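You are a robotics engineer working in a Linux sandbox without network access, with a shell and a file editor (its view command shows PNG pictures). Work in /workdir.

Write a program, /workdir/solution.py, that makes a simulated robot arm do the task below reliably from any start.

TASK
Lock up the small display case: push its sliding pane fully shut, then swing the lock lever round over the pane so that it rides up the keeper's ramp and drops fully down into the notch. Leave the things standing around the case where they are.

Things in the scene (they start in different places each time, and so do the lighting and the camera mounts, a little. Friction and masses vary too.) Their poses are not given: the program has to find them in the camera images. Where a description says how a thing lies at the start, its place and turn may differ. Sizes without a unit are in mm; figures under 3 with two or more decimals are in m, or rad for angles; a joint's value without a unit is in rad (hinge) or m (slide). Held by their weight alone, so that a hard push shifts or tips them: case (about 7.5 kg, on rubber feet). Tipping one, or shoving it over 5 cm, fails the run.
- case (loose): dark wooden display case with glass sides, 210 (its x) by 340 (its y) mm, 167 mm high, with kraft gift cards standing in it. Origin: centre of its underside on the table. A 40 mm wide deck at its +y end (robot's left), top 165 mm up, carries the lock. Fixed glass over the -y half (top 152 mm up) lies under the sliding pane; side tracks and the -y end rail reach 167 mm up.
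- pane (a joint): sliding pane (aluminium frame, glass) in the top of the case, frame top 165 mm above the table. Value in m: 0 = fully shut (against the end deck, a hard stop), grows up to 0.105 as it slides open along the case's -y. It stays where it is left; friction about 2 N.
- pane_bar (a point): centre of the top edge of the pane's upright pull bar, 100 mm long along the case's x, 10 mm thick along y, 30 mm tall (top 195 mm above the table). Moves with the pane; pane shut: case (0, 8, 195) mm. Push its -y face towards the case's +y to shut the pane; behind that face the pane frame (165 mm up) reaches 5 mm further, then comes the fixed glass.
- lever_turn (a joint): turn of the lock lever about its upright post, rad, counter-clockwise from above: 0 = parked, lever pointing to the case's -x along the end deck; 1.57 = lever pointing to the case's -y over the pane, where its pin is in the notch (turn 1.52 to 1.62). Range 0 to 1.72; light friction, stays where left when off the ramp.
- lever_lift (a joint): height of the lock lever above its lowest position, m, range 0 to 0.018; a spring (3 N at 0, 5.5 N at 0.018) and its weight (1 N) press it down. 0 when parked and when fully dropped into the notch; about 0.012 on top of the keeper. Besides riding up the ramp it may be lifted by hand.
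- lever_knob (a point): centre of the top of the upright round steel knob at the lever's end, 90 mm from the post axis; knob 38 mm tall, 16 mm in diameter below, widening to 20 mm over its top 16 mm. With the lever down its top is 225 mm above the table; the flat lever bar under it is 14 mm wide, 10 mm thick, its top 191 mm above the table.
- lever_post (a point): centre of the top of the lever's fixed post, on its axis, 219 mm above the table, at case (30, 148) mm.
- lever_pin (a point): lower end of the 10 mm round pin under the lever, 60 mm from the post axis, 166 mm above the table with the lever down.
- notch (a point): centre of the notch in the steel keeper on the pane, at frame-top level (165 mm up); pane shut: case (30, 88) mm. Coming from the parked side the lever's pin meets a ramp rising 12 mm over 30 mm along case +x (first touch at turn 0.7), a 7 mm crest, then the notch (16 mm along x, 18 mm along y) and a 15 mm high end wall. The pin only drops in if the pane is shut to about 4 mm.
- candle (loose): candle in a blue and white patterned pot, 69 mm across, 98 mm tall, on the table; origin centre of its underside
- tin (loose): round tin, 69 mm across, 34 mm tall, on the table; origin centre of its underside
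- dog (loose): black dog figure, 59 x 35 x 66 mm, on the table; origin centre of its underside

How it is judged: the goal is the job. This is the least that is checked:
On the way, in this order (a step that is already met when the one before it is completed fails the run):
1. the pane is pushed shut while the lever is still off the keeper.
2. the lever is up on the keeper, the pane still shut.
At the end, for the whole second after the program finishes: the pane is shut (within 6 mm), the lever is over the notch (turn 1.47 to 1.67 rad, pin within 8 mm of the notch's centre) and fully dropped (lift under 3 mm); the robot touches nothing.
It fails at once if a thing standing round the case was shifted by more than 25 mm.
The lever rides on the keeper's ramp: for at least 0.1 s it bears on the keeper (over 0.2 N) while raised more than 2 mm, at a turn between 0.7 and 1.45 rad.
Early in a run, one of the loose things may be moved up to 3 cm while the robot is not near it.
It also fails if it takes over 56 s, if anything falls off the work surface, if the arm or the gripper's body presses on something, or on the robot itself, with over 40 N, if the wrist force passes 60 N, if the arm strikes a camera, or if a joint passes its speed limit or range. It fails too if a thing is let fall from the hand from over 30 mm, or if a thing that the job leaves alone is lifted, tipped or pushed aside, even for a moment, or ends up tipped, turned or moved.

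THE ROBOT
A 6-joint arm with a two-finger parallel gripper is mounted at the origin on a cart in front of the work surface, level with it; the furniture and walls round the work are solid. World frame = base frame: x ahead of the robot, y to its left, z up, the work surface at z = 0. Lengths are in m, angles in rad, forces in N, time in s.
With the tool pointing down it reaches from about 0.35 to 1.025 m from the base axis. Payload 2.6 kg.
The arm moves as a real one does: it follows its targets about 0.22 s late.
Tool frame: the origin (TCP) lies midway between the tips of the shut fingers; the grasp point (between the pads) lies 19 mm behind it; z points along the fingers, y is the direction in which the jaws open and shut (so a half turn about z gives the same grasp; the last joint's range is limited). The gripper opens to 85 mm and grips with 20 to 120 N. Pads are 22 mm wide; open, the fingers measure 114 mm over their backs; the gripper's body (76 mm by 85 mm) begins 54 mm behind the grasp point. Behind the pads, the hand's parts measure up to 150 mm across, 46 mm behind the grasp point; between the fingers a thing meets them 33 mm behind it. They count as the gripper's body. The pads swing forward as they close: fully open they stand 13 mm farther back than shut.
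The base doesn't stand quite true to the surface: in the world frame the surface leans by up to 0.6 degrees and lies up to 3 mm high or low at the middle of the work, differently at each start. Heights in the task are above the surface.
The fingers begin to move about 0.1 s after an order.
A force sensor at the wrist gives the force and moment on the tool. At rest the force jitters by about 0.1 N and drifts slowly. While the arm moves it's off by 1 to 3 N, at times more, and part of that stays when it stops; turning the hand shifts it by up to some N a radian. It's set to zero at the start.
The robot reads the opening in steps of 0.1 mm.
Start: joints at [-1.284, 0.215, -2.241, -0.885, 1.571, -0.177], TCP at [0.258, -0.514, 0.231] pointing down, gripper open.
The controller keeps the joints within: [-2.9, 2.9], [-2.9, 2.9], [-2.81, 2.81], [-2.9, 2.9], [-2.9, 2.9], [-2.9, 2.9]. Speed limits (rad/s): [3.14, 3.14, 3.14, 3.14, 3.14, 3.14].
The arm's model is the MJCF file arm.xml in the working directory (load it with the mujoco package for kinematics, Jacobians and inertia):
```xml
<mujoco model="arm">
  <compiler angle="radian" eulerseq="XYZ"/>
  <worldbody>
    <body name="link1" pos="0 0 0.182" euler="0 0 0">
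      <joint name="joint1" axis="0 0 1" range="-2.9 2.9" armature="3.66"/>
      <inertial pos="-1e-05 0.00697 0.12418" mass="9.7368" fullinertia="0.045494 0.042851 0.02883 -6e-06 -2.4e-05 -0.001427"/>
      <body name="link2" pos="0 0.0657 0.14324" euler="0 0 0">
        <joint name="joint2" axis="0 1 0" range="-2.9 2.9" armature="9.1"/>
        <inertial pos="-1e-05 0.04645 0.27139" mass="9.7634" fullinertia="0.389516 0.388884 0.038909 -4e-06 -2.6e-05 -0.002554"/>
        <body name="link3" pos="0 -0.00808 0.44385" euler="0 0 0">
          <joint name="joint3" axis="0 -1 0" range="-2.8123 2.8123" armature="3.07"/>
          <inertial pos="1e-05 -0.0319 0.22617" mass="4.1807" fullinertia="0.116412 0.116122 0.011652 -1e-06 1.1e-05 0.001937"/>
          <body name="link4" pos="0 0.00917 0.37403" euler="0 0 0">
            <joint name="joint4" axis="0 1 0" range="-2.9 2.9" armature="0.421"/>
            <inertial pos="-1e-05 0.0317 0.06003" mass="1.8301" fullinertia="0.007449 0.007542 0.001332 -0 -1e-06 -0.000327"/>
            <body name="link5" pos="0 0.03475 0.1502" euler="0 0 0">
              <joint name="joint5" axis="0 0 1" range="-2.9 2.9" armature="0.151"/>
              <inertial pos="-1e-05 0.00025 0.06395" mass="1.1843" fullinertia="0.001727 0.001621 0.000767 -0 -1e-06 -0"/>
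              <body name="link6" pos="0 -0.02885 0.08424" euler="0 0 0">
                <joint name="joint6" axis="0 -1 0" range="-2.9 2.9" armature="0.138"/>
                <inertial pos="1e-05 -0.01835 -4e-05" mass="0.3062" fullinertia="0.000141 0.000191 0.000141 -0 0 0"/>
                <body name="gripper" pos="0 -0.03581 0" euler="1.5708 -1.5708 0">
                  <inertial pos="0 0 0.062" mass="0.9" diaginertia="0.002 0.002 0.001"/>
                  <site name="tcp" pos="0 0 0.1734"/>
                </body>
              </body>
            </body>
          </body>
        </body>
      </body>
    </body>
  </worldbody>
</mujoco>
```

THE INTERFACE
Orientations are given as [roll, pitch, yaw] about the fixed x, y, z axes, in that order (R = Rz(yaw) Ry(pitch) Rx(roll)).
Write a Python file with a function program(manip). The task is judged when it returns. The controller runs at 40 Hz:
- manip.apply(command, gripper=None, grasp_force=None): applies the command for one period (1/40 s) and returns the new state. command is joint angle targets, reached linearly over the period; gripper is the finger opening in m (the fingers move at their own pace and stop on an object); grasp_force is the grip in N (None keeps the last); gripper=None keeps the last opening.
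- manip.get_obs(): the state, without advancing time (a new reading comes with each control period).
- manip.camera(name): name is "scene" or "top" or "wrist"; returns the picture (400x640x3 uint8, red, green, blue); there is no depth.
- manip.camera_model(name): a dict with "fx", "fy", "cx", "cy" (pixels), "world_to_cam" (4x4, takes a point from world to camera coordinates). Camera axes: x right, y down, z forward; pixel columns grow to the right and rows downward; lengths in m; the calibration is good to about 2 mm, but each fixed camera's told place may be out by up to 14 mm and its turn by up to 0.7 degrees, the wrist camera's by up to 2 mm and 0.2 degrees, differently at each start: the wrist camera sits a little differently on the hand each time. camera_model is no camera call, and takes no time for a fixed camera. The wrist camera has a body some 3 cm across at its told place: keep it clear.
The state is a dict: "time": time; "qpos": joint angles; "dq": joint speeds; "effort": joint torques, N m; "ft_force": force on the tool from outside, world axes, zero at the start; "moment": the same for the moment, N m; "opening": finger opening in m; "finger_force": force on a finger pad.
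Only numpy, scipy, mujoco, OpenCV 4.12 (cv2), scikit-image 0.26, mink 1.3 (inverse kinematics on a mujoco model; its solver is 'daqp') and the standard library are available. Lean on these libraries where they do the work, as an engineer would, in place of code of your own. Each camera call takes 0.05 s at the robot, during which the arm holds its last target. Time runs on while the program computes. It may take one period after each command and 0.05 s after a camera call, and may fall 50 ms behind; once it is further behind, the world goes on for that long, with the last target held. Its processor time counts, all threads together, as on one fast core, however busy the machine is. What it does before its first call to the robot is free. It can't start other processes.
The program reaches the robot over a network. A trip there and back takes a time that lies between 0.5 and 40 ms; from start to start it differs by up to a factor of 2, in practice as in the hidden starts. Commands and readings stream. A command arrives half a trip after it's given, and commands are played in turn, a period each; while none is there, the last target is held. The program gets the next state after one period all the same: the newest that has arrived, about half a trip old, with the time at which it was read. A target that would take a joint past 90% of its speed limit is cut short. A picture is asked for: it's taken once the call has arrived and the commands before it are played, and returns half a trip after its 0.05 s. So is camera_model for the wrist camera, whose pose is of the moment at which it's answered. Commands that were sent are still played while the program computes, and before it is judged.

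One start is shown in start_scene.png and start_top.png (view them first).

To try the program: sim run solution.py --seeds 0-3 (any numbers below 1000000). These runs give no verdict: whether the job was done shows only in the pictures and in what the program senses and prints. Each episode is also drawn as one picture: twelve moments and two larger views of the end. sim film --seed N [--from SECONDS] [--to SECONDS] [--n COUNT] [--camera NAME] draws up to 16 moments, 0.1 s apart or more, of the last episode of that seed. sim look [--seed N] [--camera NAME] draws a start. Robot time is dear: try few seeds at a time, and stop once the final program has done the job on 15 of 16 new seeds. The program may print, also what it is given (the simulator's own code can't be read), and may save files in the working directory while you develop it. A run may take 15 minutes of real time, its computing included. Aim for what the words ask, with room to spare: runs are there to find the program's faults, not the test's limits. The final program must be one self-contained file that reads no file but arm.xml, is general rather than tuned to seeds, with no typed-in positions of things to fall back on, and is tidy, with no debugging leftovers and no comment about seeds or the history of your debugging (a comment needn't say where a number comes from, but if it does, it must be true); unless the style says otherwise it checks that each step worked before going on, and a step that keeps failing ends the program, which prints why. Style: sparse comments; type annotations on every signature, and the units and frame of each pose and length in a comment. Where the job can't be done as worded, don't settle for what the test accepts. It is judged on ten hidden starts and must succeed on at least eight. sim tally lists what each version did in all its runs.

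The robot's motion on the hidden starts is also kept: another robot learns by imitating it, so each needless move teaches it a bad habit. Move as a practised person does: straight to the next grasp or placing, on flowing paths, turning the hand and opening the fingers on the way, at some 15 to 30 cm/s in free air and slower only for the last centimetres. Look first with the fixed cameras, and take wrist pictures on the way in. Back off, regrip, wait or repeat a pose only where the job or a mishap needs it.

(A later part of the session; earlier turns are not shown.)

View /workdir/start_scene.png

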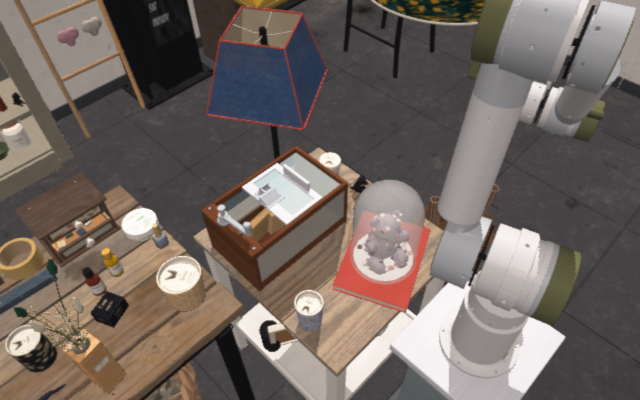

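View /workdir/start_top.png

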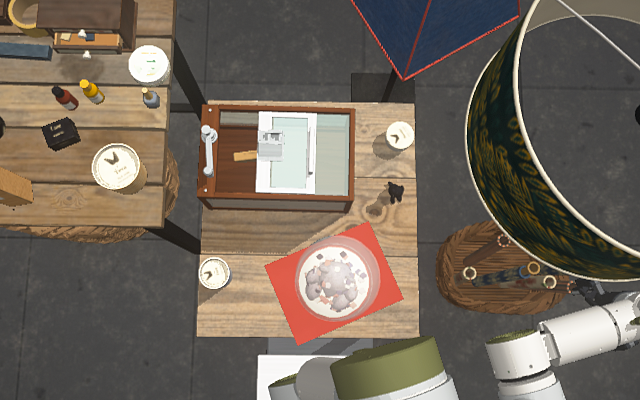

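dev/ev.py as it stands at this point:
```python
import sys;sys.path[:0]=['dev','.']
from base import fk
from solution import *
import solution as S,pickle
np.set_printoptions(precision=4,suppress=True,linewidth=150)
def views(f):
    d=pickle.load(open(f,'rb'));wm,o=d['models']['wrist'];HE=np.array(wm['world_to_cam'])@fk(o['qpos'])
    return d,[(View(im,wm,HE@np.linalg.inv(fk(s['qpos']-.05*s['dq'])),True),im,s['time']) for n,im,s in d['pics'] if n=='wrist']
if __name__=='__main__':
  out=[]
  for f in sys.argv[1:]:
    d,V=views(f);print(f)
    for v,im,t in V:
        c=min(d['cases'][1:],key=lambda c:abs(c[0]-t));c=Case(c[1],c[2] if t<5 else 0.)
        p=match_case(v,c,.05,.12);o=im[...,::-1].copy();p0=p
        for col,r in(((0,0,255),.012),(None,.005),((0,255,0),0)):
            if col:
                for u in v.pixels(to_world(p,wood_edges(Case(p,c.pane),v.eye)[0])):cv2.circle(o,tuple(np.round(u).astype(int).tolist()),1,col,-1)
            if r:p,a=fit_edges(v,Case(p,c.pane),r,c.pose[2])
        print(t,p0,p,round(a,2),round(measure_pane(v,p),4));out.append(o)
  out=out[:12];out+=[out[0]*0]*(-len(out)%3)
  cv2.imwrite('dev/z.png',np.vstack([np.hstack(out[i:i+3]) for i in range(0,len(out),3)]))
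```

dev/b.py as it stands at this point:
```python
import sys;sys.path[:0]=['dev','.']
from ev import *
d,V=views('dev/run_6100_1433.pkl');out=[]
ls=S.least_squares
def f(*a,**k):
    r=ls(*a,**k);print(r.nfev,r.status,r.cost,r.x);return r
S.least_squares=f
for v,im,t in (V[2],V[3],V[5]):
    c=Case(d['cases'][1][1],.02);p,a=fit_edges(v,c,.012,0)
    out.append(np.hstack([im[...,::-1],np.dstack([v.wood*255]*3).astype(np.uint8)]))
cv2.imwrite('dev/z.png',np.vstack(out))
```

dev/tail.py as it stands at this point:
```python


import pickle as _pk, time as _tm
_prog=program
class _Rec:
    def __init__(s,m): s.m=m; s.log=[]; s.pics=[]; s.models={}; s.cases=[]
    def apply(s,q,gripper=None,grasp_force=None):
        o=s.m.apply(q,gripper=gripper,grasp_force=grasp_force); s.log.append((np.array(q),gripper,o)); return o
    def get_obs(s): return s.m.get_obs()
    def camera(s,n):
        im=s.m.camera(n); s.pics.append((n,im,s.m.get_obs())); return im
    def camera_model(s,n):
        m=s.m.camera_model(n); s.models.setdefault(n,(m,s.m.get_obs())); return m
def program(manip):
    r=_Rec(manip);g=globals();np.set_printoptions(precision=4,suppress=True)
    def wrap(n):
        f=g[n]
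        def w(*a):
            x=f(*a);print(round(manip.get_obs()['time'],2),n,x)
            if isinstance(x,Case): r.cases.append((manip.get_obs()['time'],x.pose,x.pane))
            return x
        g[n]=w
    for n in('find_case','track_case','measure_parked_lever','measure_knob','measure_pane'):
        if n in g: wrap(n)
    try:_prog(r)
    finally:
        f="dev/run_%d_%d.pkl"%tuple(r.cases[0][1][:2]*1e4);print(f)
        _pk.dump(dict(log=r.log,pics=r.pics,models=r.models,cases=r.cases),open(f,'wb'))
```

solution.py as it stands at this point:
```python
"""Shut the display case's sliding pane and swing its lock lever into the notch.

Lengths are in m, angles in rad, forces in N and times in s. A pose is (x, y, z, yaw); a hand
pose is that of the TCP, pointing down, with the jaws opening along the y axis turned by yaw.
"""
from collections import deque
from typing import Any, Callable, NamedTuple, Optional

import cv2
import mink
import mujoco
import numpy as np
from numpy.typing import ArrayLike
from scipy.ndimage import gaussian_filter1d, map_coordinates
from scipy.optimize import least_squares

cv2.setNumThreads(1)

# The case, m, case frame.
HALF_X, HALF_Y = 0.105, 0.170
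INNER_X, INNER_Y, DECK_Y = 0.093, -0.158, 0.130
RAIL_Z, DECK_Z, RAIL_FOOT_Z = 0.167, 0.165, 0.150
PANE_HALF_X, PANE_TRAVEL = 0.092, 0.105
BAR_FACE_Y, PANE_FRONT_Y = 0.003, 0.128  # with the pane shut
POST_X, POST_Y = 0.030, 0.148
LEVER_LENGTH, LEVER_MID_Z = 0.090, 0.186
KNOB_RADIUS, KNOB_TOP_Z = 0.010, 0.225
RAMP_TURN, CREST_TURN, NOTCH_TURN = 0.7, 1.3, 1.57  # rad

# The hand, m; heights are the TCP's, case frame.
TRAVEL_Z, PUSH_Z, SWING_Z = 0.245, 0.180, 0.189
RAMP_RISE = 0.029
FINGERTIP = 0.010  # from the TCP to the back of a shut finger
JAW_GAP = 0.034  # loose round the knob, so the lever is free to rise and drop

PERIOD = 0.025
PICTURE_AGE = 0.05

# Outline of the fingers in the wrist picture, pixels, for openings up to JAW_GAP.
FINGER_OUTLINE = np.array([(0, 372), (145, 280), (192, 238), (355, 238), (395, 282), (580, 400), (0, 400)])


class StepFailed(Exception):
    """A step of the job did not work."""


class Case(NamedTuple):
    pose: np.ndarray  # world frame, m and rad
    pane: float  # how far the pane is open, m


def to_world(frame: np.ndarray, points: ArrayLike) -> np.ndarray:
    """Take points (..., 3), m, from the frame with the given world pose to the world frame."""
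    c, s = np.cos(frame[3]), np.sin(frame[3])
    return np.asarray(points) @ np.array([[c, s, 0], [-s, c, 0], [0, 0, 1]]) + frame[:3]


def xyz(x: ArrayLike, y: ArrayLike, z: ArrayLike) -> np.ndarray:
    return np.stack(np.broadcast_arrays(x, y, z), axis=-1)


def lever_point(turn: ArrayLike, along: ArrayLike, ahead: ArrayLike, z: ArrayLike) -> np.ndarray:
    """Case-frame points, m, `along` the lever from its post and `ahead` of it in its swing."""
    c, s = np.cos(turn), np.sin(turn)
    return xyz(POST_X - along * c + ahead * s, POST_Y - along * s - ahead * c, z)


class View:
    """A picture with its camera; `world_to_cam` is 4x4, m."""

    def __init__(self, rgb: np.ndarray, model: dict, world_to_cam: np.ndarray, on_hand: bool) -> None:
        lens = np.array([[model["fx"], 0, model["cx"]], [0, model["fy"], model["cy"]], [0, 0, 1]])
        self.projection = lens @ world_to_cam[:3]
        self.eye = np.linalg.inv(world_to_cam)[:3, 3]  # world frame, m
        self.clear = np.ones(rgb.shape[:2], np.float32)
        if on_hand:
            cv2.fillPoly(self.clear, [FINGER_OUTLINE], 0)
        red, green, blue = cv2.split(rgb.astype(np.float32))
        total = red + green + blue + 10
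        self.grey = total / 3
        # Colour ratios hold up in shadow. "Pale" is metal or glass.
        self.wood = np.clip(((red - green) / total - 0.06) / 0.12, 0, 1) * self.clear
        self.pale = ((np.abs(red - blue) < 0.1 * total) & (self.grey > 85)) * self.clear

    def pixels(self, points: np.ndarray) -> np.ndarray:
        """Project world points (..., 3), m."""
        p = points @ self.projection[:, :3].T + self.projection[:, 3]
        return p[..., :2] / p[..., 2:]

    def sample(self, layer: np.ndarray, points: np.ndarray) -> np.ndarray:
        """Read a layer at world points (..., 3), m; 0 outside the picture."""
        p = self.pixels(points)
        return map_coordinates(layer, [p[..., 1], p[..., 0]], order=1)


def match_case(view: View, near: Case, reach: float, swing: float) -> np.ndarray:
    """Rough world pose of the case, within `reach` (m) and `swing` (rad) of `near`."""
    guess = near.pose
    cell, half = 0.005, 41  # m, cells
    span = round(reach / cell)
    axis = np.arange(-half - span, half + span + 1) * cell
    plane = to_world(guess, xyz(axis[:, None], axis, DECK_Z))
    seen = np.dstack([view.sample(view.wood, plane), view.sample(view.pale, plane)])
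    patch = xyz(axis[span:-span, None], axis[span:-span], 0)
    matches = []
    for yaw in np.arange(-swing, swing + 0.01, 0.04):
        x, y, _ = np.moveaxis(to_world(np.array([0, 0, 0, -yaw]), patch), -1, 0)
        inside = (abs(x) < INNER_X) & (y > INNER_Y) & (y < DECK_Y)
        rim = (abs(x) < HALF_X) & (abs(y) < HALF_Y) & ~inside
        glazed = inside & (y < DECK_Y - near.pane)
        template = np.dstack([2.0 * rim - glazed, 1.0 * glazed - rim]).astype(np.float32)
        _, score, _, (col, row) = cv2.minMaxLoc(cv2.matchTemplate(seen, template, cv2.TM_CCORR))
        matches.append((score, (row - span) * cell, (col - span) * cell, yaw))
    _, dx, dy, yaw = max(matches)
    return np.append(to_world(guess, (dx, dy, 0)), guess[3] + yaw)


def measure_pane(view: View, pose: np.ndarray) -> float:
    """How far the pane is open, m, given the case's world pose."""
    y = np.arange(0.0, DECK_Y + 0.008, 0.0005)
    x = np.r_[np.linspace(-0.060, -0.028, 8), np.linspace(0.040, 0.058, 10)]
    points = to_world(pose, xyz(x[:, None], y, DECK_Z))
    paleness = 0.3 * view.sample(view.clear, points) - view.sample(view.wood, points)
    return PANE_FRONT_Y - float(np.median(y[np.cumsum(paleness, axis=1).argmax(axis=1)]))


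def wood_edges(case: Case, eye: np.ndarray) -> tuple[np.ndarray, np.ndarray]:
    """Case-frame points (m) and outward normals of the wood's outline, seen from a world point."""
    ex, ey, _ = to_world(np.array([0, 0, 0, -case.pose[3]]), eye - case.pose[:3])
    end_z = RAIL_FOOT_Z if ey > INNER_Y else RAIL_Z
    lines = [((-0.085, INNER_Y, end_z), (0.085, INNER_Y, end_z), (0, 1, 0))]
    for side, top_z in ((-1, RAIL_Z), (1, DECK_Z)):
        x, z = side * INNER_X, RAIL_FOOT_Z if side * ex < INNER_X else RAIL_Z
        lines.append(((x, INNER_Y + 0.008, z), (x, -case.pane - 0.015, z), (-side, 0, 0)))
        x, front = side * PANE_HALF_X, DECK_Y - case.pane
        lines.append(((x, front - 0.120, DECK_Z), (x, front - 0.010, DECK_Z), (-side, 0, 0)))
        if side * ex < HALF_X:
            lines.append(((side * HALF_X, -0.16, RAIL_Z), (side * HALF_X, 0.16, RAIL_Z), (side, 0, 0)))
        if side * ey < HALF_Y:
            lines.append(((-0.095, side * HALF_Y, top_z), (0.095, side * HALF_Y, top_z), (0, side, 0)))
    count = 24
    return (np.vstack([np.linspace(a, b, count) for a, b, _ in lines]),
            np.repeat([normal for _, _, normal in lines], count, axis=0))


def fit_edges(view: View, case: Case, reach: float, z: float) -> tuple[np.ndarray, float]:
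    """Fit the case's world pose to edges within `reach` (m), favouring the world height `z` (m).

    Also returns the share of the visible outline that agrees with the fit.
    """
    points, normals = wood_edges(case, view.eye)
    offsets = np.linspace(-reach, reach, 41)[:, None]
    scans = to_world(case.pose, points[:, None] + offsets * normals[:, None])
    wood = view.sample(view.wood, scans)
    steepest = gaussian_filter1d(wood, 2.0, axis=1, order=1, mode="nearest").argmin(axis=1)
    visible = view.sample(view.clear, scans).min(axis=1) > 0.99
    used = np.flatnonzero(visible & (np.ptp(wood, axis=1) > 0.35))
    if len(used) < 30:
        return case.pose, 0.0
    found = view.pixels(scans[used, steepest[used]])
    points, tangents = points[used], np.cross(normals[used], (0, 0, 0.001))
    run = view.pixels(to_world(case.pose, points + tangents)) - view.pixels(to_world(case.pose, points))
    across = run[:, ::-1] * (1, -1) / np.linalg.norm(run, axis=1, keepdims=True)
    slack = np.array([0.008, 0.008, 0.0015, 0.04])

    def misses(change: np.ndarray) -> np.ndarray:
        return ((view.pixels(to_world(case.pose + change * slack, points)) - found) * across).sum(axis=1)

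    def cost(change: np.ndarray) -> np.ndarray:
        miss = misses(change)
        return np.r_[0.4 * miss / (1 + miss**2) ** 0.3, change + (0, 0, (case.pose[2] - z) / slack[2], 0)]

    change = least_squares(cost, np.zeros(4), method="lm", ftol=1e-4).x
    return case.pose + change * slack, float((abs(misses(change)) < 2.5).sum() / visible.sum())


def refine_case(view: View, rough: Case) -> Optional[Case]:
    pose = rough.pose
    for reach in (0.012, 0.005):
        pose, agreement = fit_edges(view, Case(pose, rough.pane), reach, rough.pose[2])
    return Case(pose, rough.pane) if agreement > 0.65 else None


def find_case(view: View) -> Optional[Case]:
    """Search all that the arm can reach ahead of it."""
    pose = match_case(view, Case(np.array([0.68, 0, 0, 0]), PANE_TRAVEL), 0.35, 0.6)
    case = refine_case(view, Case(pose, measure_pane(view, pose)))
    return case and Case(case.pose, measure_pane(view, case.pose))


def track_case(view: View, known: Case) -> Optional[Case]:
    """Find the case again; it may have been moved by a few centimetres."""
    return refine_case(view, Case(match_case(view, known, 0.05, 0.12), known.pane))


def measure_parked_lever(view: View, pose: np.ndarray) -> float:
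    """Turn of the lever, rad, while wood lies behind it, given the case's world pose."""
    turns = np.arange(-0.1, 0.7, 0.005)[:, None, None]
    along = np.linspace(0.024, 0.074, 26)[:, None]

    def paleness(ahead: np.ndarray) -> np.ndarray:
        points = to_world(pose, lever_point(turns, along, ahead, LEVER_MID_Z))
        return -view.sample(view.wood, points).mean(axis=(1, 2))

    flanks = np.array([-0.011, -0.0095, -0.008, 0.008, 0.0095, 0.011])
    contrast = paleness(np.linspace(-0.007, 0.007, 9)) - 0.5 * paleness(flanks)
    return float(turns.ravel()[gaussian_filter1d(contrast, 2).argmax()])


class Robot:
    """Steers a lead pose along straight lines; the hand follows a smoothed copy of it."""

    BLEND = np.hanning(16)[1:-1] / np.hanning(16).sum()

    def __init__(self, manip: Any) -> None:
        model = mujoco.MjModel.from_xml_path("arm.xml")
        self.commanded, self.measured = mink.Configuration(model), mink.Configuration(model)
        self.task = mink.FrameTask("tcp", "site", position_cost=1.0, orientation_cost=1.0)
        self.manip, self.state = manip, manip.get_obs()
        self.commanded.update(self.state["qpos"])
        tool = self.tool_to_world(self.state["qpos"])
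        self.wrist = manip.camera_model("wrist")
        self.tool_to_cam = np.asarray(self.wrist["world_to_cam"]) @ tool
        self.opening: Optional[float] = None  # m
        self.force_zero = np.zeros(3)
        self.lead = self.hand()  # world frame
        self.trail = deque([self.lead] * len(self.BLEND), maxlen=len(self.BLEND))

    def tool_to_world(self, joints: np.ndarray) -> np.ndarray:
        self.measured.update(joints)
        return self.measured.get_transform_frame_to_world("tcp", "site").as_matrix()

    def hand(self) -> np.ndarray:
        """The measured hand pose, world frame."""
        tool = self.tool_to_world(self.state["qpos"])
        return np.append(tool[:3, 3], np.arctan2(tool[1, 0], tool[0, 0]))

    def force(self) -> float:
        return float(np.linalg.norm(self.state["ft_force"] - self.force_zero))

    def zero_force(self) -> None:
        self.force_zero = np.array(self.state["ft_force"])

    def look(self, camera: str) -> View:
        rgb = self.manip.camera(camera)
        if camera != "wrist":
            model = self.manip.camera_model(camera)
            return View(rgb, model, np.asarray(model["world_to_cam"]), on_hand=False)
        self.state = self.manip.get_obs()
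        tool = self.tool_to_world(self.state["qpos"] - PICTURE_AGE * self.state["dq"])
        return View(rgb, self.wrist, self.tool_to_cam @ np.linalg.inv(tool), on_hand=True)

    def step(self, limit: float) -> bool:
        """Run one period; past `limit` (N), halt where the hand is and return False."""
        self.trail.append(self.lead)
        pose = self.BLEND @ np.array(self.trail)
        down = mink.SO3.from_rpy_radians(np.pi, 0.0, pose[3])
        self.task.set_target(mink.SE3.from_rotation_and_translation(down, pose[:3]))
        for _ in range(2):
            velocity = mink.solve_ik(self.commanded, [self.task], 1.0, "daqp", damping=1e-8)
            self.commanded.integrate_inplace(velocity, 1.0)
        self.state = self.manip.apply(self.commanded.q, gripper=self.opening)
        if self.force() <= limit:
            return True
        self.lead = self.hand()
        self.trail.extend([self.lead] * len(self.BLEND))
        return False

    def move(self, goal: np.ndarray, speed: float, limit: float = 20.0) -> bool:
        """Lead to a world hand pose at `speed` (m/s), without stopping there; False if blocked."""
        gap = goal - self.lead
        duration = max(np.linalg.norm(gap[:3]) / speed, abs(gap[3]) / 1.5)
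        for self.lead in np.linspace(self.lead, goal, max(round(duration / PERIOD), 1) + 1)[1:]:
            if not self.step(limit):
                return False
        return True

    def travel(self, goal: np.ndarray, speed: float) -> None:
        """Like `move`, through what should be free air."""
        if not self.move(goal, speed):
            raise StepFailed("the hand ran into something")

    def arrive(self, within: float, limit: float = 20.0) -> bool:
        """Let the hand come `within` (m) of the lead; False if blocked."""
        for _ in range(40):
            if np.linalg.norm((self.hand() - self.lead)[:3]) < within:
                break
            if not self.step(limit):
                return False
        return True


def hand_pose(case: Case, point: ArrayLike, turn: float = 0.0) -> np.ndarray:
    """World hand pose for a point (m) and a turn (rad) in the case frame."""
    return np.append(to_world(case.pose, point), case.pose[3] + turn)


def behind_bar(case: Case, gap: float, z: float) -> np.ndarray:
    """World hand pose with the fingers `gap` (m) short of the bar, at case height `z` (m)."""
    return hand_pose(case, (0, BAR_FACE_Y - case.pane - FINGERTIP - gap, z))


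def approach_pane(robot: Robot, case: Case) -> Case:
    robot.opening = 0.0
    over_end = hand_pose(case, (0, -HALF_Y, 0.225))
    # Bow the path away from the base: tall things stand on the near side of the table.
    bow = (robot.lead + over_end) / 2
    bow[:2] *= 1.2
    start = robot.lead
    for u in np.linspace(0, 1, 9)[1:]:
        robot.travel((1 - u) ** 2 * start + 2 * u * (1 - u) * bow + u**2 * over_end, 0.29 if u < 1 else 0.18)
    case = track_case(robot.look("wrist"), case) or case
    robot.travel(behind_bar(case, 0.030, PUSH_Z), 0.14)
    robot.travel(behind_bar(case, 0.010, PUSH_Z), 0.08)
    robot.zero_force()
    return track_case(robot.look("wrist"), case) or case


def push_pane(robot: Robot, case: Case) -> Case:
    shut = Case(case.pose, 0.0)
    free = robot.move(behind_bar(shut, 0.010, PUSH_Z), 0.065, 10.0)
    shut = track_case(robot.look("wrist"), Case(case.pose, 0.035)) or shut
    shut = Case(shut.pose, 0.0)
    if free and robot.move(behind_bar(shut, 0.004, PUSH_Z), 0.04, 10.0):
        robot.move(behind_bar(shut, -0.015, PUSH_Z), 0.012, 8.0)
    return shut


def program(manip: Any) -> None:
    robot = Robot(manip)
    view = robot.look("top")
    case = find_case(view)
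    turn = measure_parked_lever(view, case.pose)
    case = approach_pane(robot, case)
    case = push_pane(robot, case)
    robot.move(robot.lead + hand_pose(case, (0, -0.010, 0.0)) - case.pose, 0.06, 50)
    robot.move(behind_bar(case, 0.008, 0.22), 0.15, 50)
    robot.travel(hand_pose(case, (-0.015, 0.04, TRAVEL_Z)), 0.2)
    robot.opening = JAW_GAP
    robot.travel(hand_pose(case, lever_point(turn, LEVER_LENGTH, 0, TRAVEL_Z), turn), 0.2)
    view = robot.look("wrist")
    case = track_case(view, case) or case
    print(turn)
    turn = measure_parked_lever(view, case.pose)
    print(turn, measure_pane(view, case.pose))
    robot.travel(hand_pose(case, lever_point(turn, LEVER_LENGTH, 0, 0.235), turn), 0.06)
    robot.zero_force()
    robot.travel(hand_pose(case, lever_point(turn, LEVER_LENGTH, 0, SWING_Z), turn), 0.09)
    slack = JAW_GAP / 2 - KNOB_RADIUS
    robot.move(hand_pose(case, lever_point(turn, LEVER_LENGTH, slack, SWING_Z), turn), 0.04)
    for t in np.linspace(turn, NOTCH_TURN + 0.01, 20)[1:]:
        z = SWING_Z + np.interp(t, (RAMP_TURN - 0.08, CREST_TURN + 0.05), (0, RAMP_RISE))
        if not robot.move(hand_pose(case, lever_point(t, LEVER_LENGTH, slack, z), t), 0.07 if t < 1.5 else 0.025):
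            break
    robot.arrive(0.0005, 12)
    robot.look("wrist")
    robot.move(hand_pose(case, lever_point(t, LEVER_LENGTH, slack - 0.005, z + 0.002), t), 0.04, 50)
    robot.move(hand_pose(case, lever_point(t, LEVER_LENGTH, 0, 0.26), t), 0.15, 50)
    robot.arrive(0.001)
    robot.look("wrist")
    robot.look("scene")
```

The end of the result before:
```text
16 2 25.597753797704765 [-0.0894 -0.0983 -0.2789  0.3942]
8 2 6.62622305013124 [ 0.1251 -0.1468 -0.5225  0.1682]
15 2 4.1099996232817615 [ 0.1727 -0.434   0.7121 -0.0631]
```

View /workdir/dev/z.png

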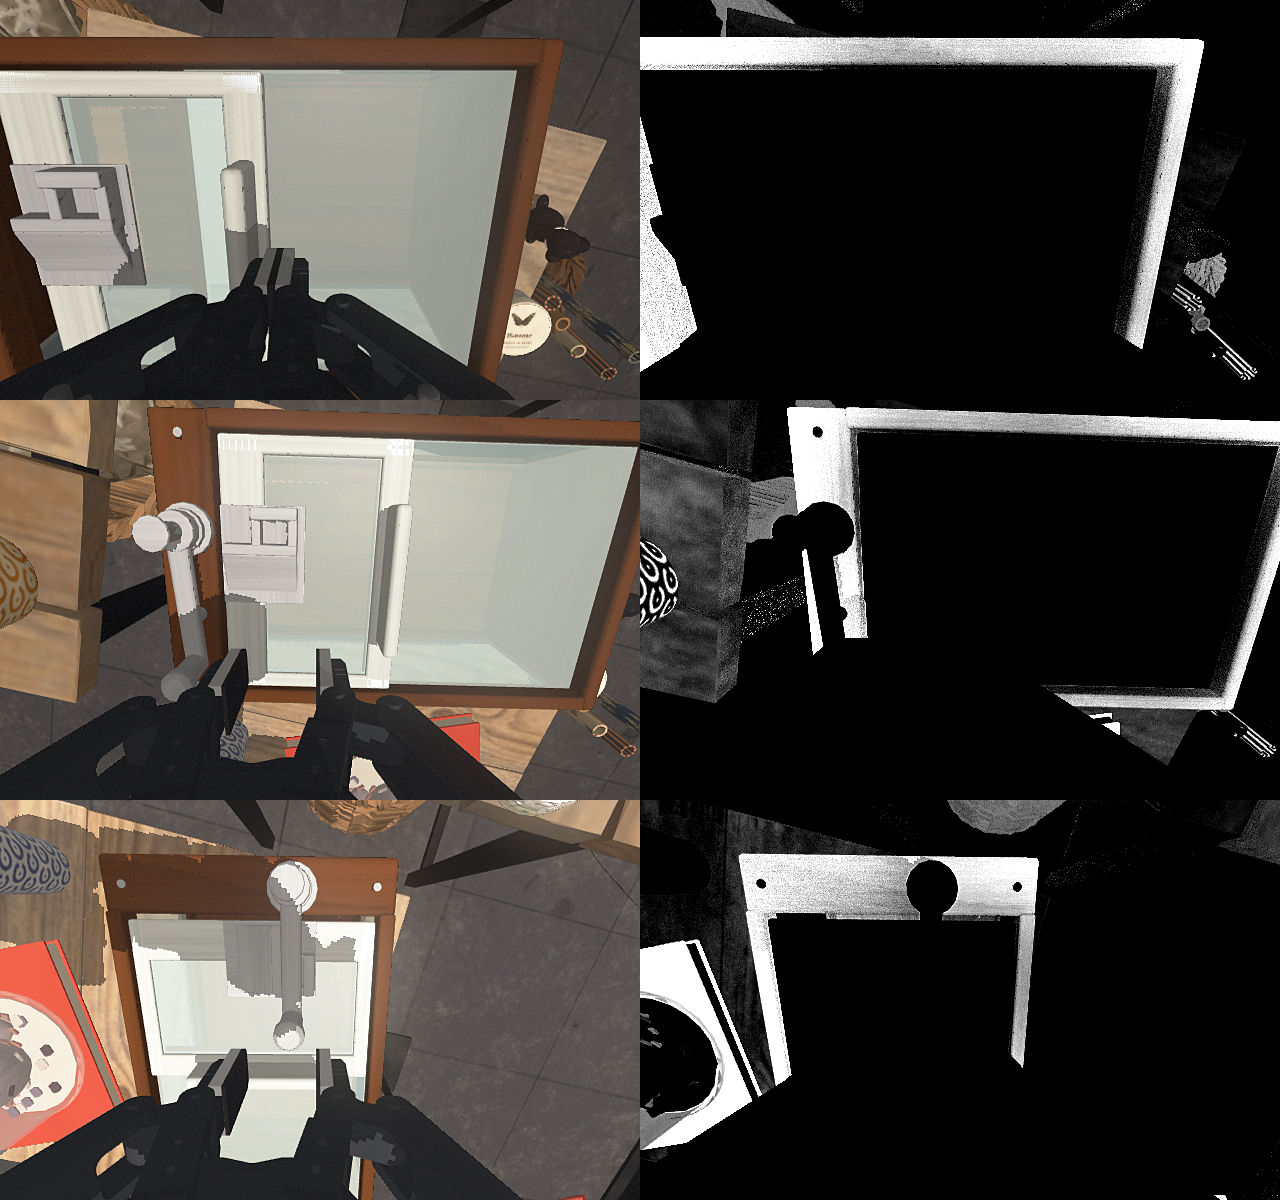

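```bash
cd /workdir; python - <<'E'
s=open('solution.py').read()
def r(a,b,n=1):
    global s
    assert s.count(a)==n,(a,s.count(a))
    s=s.replace(a,b)
r('''    wood = view.sample(view.wood, scans)
    steepest = gaussian_filter1d(wood, 2.0''','''    # Outside, the wood stands out by its colour; against glass and pane, by its darkness.
    outer = (points * normals).sum(axis=1, keepdims=True) > 0
    wood = np.where(outer, view.sample(view.wood, scans), -view.sample(view.grey, scans) / 100)
    steepest = gaussian_filter1d(wood, 2.0''')
r("> 0.35))","> 0.25))")
a=s.index("    y = np.arange(0.0, DECK_Y");b=s.index("def wood_edges")
s=s[:a]+'''    y = np.arange(0.005, DECK_Y + 0.008, 0.0005)
    points = to_world(pose, xyz(np.linspace(-0.085, 0.085, 35)[:, None], y, DECK_Z))
    points = points[view.sample(view.clear, points[:, -50]) > 0.99]
    paleness = view.sample(view.pale, points) - 0.5 * view.sample(view.clear, points)
    rough = y[np.cumsum(paleness.sum(axis=0)).argmax()]
    slope = np.median(gaussian_filter1d(view.sample(view.grey, points), 1.5, axis=1, order=1), axis=0)
    return PANE_FRONT_Y - float(y[(slope * (abs(y - rough) < 0.012)).argmin()])


'''+s[b:]
open('solution.py','w').write(s)
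E
python dev/ev.py dev/run_6100_1433.pkl dev/run_6249_1005.pkl dev/run_6475_688.pkl dev/run_6474_688.pkl
cat > dev/orth.py <<'E'
import sys;sys.path[:0]=['dev','.']
from ev import *
out=[]
for f in sys.argv[1:]:
    d,V=views(f);row=[]
    for v,im,t in V[-3:]:
        c=track_case(v,Case(d['cases'][-1][1],0.))
        P=to_world(c.pose,xyz(np.arange(.11,-.02,-.00025)[:,None],np.arange(.175,.025,-.00025),.165));u=v.pixels(P).astype(np.float32)
        o=cv2.remap(im[...,::-1],u[...,0],u[...,1],cv2.INTER_CUBIC)
        for y in(.17,.13,.128):o[::6,int(round((.175-y)/.00025))]=(0,255,0)
        row.append(o)
    out.append(np.hstack(row))
cv2.imwrite('dev/z.png',np.vstack(out))
E
python dev/orth.py dev/run_6100_1433.pkl dev/run_6249_1005.pkl dev/run_6475_688.pkl
```

View /workdir/dev/z.png

```text
dev/run_6100_1433.pkl
2.6083 [ 0.6444  0.118  -0.0003  0.2675] [ 0.6447  0.1184 -0.0002  0.2272] 1.0 0.123
3.375 [ 0.6444  0.118  -0.0003  0.2275] [ 0.6426  0.1174 -0.0007  0.2358] 0.99 0.123
4.4583 [ 0.6395  0.1169 -0.0003  0.2675] [ 0.6423  0.1172 -0.0008  0.2322] 0.81 0.031
6.4917 [ 0.6444  0.118  -0.0003  0.2275] [0.642  0.1147 0.0005 0.2317] 0.91 0.001
10.3083 [ 0.6444  0.118  -0.0003  0.2275] [ 0.6437  0.1146 -0.0021  0.2243] 0.99 0.002
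11.525 [ 0.6444  0.118  -0.0003  0.2275] [ 0.6439  0.1146 -0.0022  0.2251] 1.0 0.002
dev/run_6249_1005.pkl
2.4583 [ 0.6266  0.1057  0.0004 -0.0699] [ 0.6266  0.1064 -0.0002 -0.0327] 0.93 0.123
3.2917 [ 0.6249  0.106  -0.0001 -0.0231] [ 0.6248  0.1062 -0.0006 -0.0244] 0.99 0.123
4.6333 [ 0.6246  0.1098 -0.0009 -0.023 ] [ 0.6243  0.1066 -0.0014 -0.0221] 0.78 0.032
6.9667 [ 0.6241  0.1085  0.0017 -0.0288] [ 0.6238  0.1038  0.0017 -0.0261] 0.88 0.0
10.7333 [ 0.6239  0.1035  0.0017 -0.0688] [ 0.6276  0.1059 -0.001  -0.0285] 0.99 0.002
12.05 [ 0.6239  0.1035  0.0017 -0.0688] [ 0.6277  0.1057 -0.001  -0.0286] 0.99 0.002
dev/run_6475_688.pkl
2.425 [ 0.6385  0.0702  0.001  -0.0687] [ 0.6379  0.0701  0.0016 -0.0685] 0.98 0.123
3.2917 [ 0.6402  0.0523  0.0006 -0.0659] [ 0.6399  0.0521  0.0003 -0.0656] 0.98 0.123
4.2083 [ 0.6408  0.0591 -0.     -0.0653] [ 0.6399  0.0505 -0.0006 -0.0648] 0.79 0.027
6.6167 [ 0.6395  0.055   0.0043 -0.0711] [ 0.6389  0.0502  0.0045 -0.069 ] 0.89 0.0015
10.3583 [ 0.6391  0.05    0.0043 -0.1111] [ 0.6425  0.0521  0.0024 -0.0726] 0.99 0.002
11.6167 [ 0.6391  0.05    0.0043 -0.1111] [ 0.6424  0.0519  0.0023 -0.0731] 1.0 0.002
dev/run_6474_688.pkl
2.425 [ 0.6385  0.0702  0.001  -0.0684] [ 0.6379  0.0702  0.0016 -0.0692] 0.98 0.123
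3.2917 [ 0.6452  0.0519  0.0005 -0.1055] [ 0.6398  0.0521  0.0002 -0.0655] 0.99 0.123
6.1333 [ 0.6389  0.0565  0.0041 -0.0679] [ 0.6382  0.0518  0.0045 -0.0678] 0.89 0.001
8.8167 [ 0.6386  0.0515  0.0041 -0.1079] [ 0.6419  0.0528  0.0028 -0.0761] 0.98 0.0025
8.9583 [ 0.6436  0.0511  0.0041 -0.0679] [ 0.6435  0.0511  0.0025 -0.0682] 1.0 0.003
numpy/_core/fromnumeric.py:3860: RuntimeWarning: Mean of empty slice.
  return _methods._mean(a, axis=axis, dtype=dtype,
numpy/_core/_methods.py:136: RuntimeWarning: invalid value encountered in divide
  ret = um.true_divide(
```

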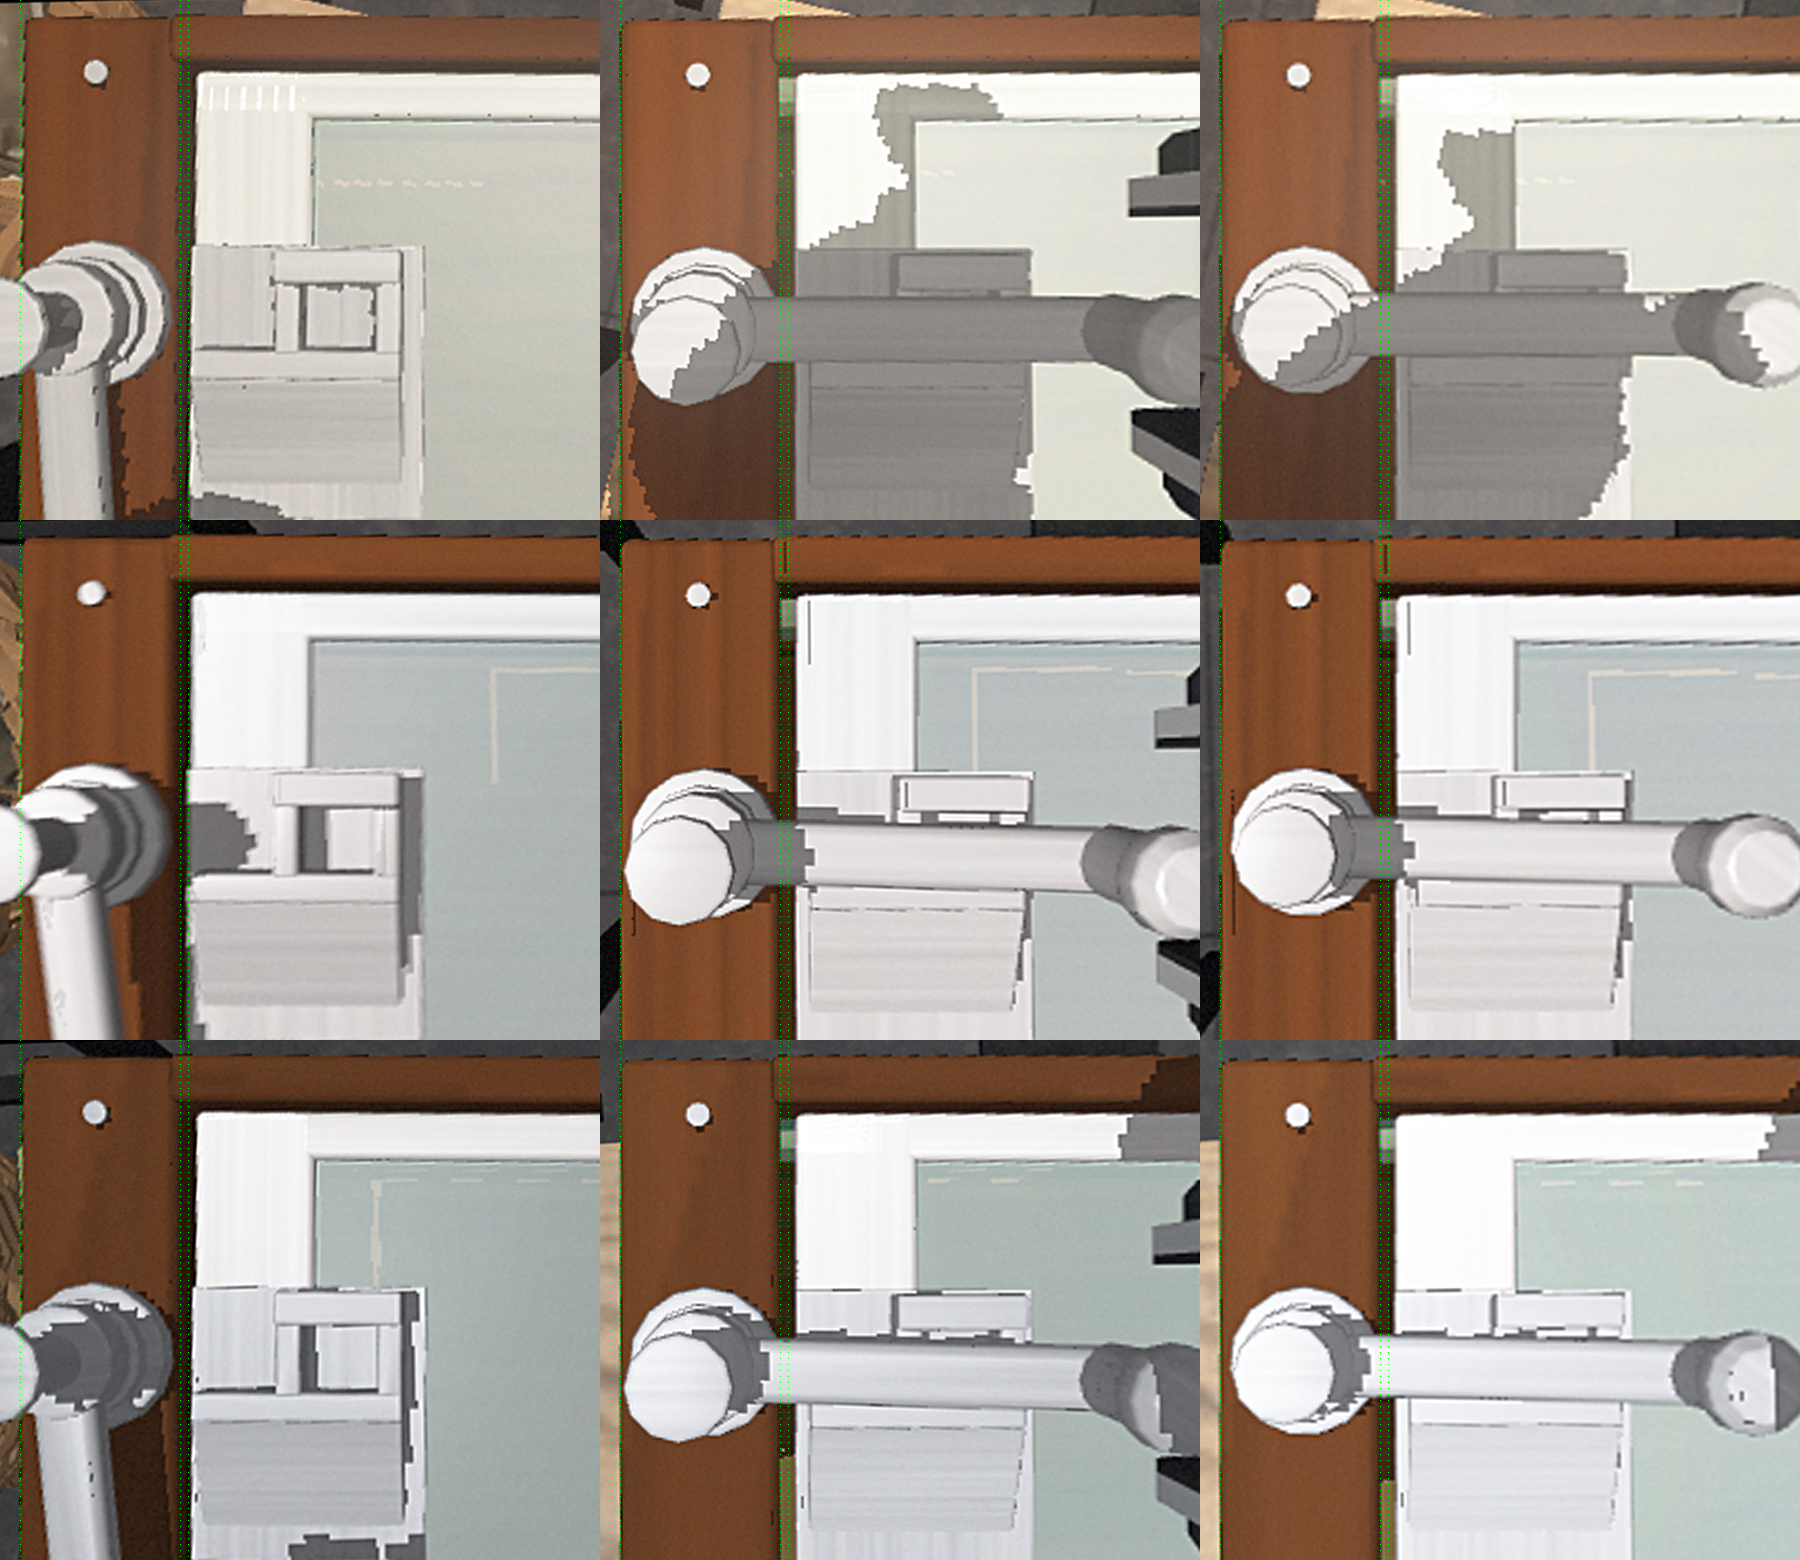

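```bash
cd /workdir; python - <<'E'
s=open('solution.py').read()
def r(a,b,n=1):
    global s
    assert s.count(a)==n,(a,s.count(a))
    s=s.replace(a,b)
r("0.003, 0.128","0.003, 0.126")
r("Any, Callable, ","Any, ")
r("side * PANE_HALF_X, DECK_Y - case.pane","side * PANE_HALF_X, PANE_FRONT_Y - case.pane")
r("(y < DECK_Y - near.pane)","(y < PANE_FRONT_Y - near.pane)")
r("known, 0.05, 0.12","known, 0.065, 0.12")
r("< 2.5).sum()","< 3.5).sum()")
r("agreement > 0.65","agreement > 0.7")
r("TRAVEL_Z, PUSH_Z, SWING_Z = 0.245, 0.180, 0.189\nRAMP_RISE = 0.029\n","CLEAR_Z, TRAVEL_Z, PUSH_Z, SWING_Z = 0.262, 0.248, 0.180, 0.189\n")
r("\nPERIOD = 0.025","""# The pad rises faster than the lever, so its friction eases the pin up the ramp instead of jamming it.
RAMP_RISE = 0.028

SHUT_WITHIN, DROPPED_WITHIN = 0.0035, 0.005  # m, as seen from the wrist
TRIES = 3
PERIOD = 0.025""")
r("    points = points[view.sample(view.clear, points[:, -50]) > 0.99]\n","")
r("    slope = np.median(gaussian_filter1d(view.sample(view.grey, points), 1.5, axis=1, order=1), axis=0)\n",
  "    slope = gaussian_filter1d(view.sample(view.grey, points), 1.5, axis=1, order=1)\n    slope = (slope * view.sample(view.clear, points)).sum(axis=0)\n")
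a=s.index("def measure_parked_lever");b=s.index("class Robot")
s=s[:a]+'''def measure_lever(view: View, pose: np.ndarray, max_turn: float) -> Lever:
    """Match the outline of the lever, up to `max_turn` (rad), given the case's world pose."""
    turns, lifts = np.arange(-0.04, max_turn, 0.01), np.arange(-0.003, 0.016, 0.0015)

    def contrast(along: ArrayLike, ahead: np.ndarray, z: float) -> np.ndarray:
        points = lever_point(turns[:, None, None, None], along, ahead, z + lifts[:, None, None])
        points = to_world(pose, points)
        step = np.ptp(view.sample(view.grey, points), axis=-1)
        return (np.tanh(step / 40) * view.sample(view.clear, points[..., 0, :])).mean(axis=-1)

    astride = np.array([-0.001, 0.001])
    side, along = np.tile([-1, 1], 10)[:, None], np.linspace(0.022, 0.076, 20)[:, None]
    angle, radius = np.linspace(0, 2 * np.pi, 24, endpoint=False)[:, None], KNOB_RADIUS + astride
    score = contrast(along, side * (LEVER_HALF_WIDTH + astride), LEVER_MID_Z)
    score += contrast(LEVER_LENGTH + radius * np.cos(angle), radius * np.sin(angle), KNOB_RIM_Z)
    i, j = np.unravel_index(score.argmax(), score.shape)
    return Lever(float(turns[i]), float(lifts[j]))


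'''+s[b:]
r("LEVER_LENGTH, LEVER_MID_Z = 0.090, 0.186","LEVER_LENGTH, LEVER_HALF_WIDTH, LEVER_MID_Z = 0.090, 0.007, 0.186")
r("KNOB_RADIUS, KNOB_TOP_Z = 0.010, 0.225","KNOB_RADIUS, KNOB_RIM_Z = 0.010, 0.221")
r("NOTCH_TURN = 0.7, 1.3, 1.57","NOTCH_TURN, FULL_TURN = 0.7, 1.3, 1.57, 1.72")
r("def to_world(",'''class Lever(NamedTuple):
    turn: float  # from parked, rad
    lift: float  # above its lowest, m


def to_world(''')
s=s[:s.index("def approach_pane")]+'''def at_knob(case: Case, turn: float, ahead: float, z: float) -> np.ndarray:
    """World hand pose `ahead` (m) of the knob at `turn` (rad), at case height `z` (m)."""
    return hand_pose(case, lever_point(turn, LEVER_LENGTH, ahead, z), turn)


def swing_height(turn: float) -> float:
    """Height of the TCP, m, case frame, at a turn (rad) of the lever."""
    return SWING_Z + float(np.interp(turn, (RAMP_TURN - 0.08, CREST_TURN + 0.05), (0, RAMP_RISE)))


def glance(robot: Robot, case: Case) -> Case:
    return track_case(robot.look("wrist"), case) or case


def inspect(robot: Robot, case: Case, max_turn: float) -> tuple[Case, Lever]:
    """Measure the case, its pane and its lever (up to `max_turn`, rad) from the wrist."""
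    for _ in range(TRIES):
        view = robot.look("wrist")
        seen = track_case(view, case) or track_case(view, Case(case.pose, measure_pane(view, case.pose)))
        if seen:
            return Case(seen.pose, measure_pane(view, seen.pose)), measure_lever(view, seen.pose, max_turn)
        robot.arrive(0.001)
    raise StepFailed("the wrist camera cannot make out the case")


def reach_case(robot: Robot, case: Case) -> Case:
    robot.opening = 0.0
    start, end = robot.lead, behind_bar(case, 0.080, 0.225)
    # Bow the path away from the base: tall things stand on the near side of the table.
    bow = (start + end) / 2
    bow[:2] *= 1.2
    for u in np.linspace(0, 1, 9)[1:]:
        robot.travel((1 - u) ** 2 * start + 2 * u * (1 - u) * bow + u**2 * end, 0.29 if u < 1 else 0.18)
    return glance(robot, case)


def push_pane(robot: Robot, case: Case, lever: Lever) -> Case:
    """Push the pane until it stops, then head for the knob."""
    robot.travel(behind_bar(case, 0.035, PUSH_Z), 0.14)
    robot.travel(behind_bar(case, 0.010, PUSH_Z), 0.09)
    robot.zero_force()
    shut = Case(glance(robot, case).pose, 0.0)
    if robot.move(behind_bar(shut, 0.010, PUSH_Z), 0.065, 10.0):
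        to_go = float(np.linalg.norm((behind_bar(shut, 0, PUSH_Z) - robot.hand())[:2]))
        shut = Case(glance(robot, Case(shut.pose, min(to_go, case.pane))).pose, 0.0)
        if robot.move(behind_bar(shut, 0.004, PUSH_Z), 0.04, 10.0):
            robot.move(behind_bar(shut, -0.015, PUSH_Z), 0.014, 8.0)
    back = robot.lead + behind_bar(shut, 0.009, PUSH_Z) - behind_bar(shut, 0, PUSH_Z)
    robot.move(back, 0.08, np.inf)
    robot.move(back + (0, 0, 0.042, 0), 0.15, np.inf)
    robot.move(hand_pose(shut, (-0.015, 0.035, TRAVEL_Z)), 0.2, 35.0)
    robot.opening = JAW_GAP
    robot.travel(at_knob(shut, lever.turn, 0, TRAVEL_Z), 0.2)
    return shut


def swing_lever(robot: Robot, case: Case, lever: Lever) -> None:
    """Lower the jaws round the knob, push it round into the notch and lift off."""
    robot.travel(at_knob(case, lever.turn, 0, TRAVEL_Z - 0.010 + lever.lift), 0.06)
    robot.zero_force()
    ahead = JAW_GAP / 2 - KNOB_RADIUS
    start, end = min(lever.turn, NOTCH_TURN), NOTCH_TURN + 0.015
    path = [(at_knob(case, start, 0, swing_height(start)), 0.1),
            (at_knob(case, start, ahead, swing_height(start)), 0.05)]
    for turn in np.linspace(start, end, int((end - start) / 0.08) + 2)[1:]:
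        speed = 0.1 if turn < RAMP_TURN else 0.07 if turn < NOTCH_TURN - 0.1 else 0.03
        path.append((at_knob(case, turn, ahead, swing_height(turn)), speed))
    if all(robot.move(pose, speed, 14.0) for pose, speed in path):
        robot.arrive(0.0015, 14.0)
    off = np.append(to_world(robot.lead, (0, 0.005, 0.001)), robot.lead[3])
    robot.move(off, 0.04, np.inf)
    robot.move(np.array([off[0], off[1], case.pose[2] + CLEAR_Z, off[3]]), 0.15, np.inf)
    robot.arrive(0.003, np.inf)


def lock_case(robot: Robot) -> tuple[Case, Lever]:
    for camera in ("top", "scene"):
        view = robot.look(camera)
        if case := find_case(view):
            break
    else:
        raise StepFailed("neither fixed camera shows the case")
    lever = measure_lever(view, case.pose, RAMP_TURN)
    case = reach_case(robot, case)
    case = push_pane(robot, case, lever)
    pushes, swings = 1, 0
    while True:
        case, lever = inspect(robot, case, FULL_TURN if swings else RAMP_TURN)
        if case.pane > SHUT_WITHIN:
            if pushes == TRIES:
                raise StepFailed(f"the pane is still {case.pane * 1000:.0f} mm open")
            pushes += 1
            robot.opening = 0.0
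            robot.travel(behind_bar(case, 0.035, TRAVEL_Z), 0.22)
            case = push_pane(robot, case, lever)
        elif abs(lever.turn - NOTCH_TURN) > 0.07 or lever.lift > DROPPED_WITHIN:
            if swings == TRIES:
                raise StepFailed(f"the lever stays at {lever.turn:.2f} rad, {lever.lift * 1000:.0f} mm up")
            swings += 1
            swing_lever(robot, case, lever)
        else:
            return case, lever


def program(manip: Any) -> None:
    try:
        case, lever = lock_case(Robot(manip))
    except StepFailed as failure:
        print(f"Stopped: {failure}.")
    else:
        print(f"Locked: pane {case.pane * 1000:.1f} mm open, "
              f"lever at {lever.turn:.2f} rad and {lever.lift * 1000:.1f} mm up.")
'''
open('solution.py','w').write(s)
E
sed -i "s/'measure_parked_lever','measure_knob','measure_pane'/'measure_lever','measure_pane'/" dev/tail.py
cat > dev/b.py <<'E'
import sys;sys.path[:0]=['dev','.']
from ev import *
import glob,time
for f in sorted(glob.glob('dev/run_*')):
    d,V=views(f);print(f)
    for n,im,_ in d['pics']:
      if n!='wrist':
        m=d['models'][n][0];v=View(im,m,np.array(m['world_to_cam']),False);c=find_case(v);print('  ',n,c,c and measure_lever(v,c.pose,.7))
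    for k,(v,im,t) in enumerate(V[-3:]):
        t0=time.time();c=track_case(v,Case(d['cases'][-1][1],0.));print('  ',t,c.pose,round(measure_pane(v,c.pose),4),np.array(measure_lever(v,c.pose,1.72 if k else .7)),round(time.time()-t0,3))
for f in glob.glob('dev/start_*.pkl'):
    d=pickle.load(open(f,'rb'))
    for n in('top','scene'):
        v=View(*d[n],np.array(d[n][1]['world_to_cam']),False);c=find_case(v);print(n,c,c and measure_lever(v,c.pose,.7))
E
python dev/b.py
```

```text
dev/run_6100_1433.pkl
   top Case(pose=array([ 0.6103,  0.144 , -0.0008,  0.2329]), pane=0.06600000000000006) Lever(turn=0.11000000000000001, lift=0.010499999999999999)
   scene Case(pose=array([ 0.6432,  0.1365, -0.0003,  0.2355]), pane=0.009000000000000091) Lever(turn=6.938893903907228e-18, lift=0.015000000000000003)
   6.4917 [0.642  0.1147 0.0005 0.2319] -0.001 [0.04  0.003] 0.063
   10.3083 [ 0.6438  0.1146 -0.002   0.2244] 0.0 [0.14   0.0135] 0.094
   11.525 [ 0.6439  0.1146 -0.0022  0.2252] 0.0 [1.57   0.0015] 0.097
dev/run_6249_1005.pkl
   top Case(pose=array([ 0.6251,  0.1007,  0.0005, -0.0248]), pane=0.08200000000000005) Lever(turn=0.13000000000000003, lift=0.0045)
   scene Case(pose=array([ 0.6136,  0.1391, -0.0002, -0.0263]), pane=0.010000000000000092) Lever(turn=0.18000000000000002, lift=0.015000000000000003)
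   6.9667 [ 0.6238  0.1038  0.0017 -0.0263] -0.0015 [0.1   0.003] 0.066
   10.7333 [ 0.6276  0.1059 -0.0011 -0.0286] 0.0 [1.54  0.006] 0.097
   12.05 [ 0.6278  0.1056 -0.0009 -0.0282] 0.0 [ 1.53   -0.0015] 0.099
dev/run_6474_688.pkl
   top Case(pose=array([ 0.648 ,  0.0691,  0.0002, -0.0753]), pane=0.07300000000000004) Lever(turn=0.1, lift=0.006000000000000001)
   scene None None
   6.1333 [ 0.6382  0.0518  0.0045 -0.0679] -0.0005 [0.08  0.003] 0.061
   8.8167 [ 0.6418  0.0528  0.0028 -0.0765] 0.0005 [1.21  0.009] 0.095
   8.9583 [ 0.6435  0.0511  0.0026 -0.0683] 0.001 [1.3   0.012] 0.097
dev/run_6475_688.pkl
   top Case(pose=array([ 0.648 ,  0.0691,  0.0002, -0.0753]), pane=0.07300000000000004) Lever(turn=0.1, lift=0.006000000000000001)
   scene Case(pose=array([ 0.6291,  0.0538, -0.0001, -0.0779]), pane=0.002000000000000099) Lever(turn=0.1, lift=0.006000000000000001)
   6.6167 [ 0.6389  0.0503  0.0045 -0.0689] -0.0005 [0.11  0.006] 0.063
   10.3583 [ 0.6424  0.0521  0.0024 -0.0725] 0.0 [1.54  0.003] 0.093
   11.6167 [ 0.6425  0.0518  0.0024 -0.0732] 0.0 [ 1.54   -0.0015] 0.096
top Case(pose=array([ 0.648 ,  0.0691,  0.0002, -0.0753]), pane=0.07300000000000004) Lever(turn=0.1, lift=0.006000000000000001)
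scene Case(pose=array([ 0.6265,  0.0703, -0.0002, -0.0785]), pane=-0.009499999999999897) Lever(turn=0.12000000000000002, lift=0.007500000000000001)
top Case(pose=array([ 0.6103,  0.144 , -0.0008,  0.2328]), pane=0.06600000000000006) Lever(turn=0.11000000000000001, lift=0.010499999999999999)
scene Case(pose=array([ 0.6222,  0.1373, -0.0002,  0.2421]), pane=0.06650000000000006) Lever(turn=0.050000000000000024, lift=0.010499999999999999)
```

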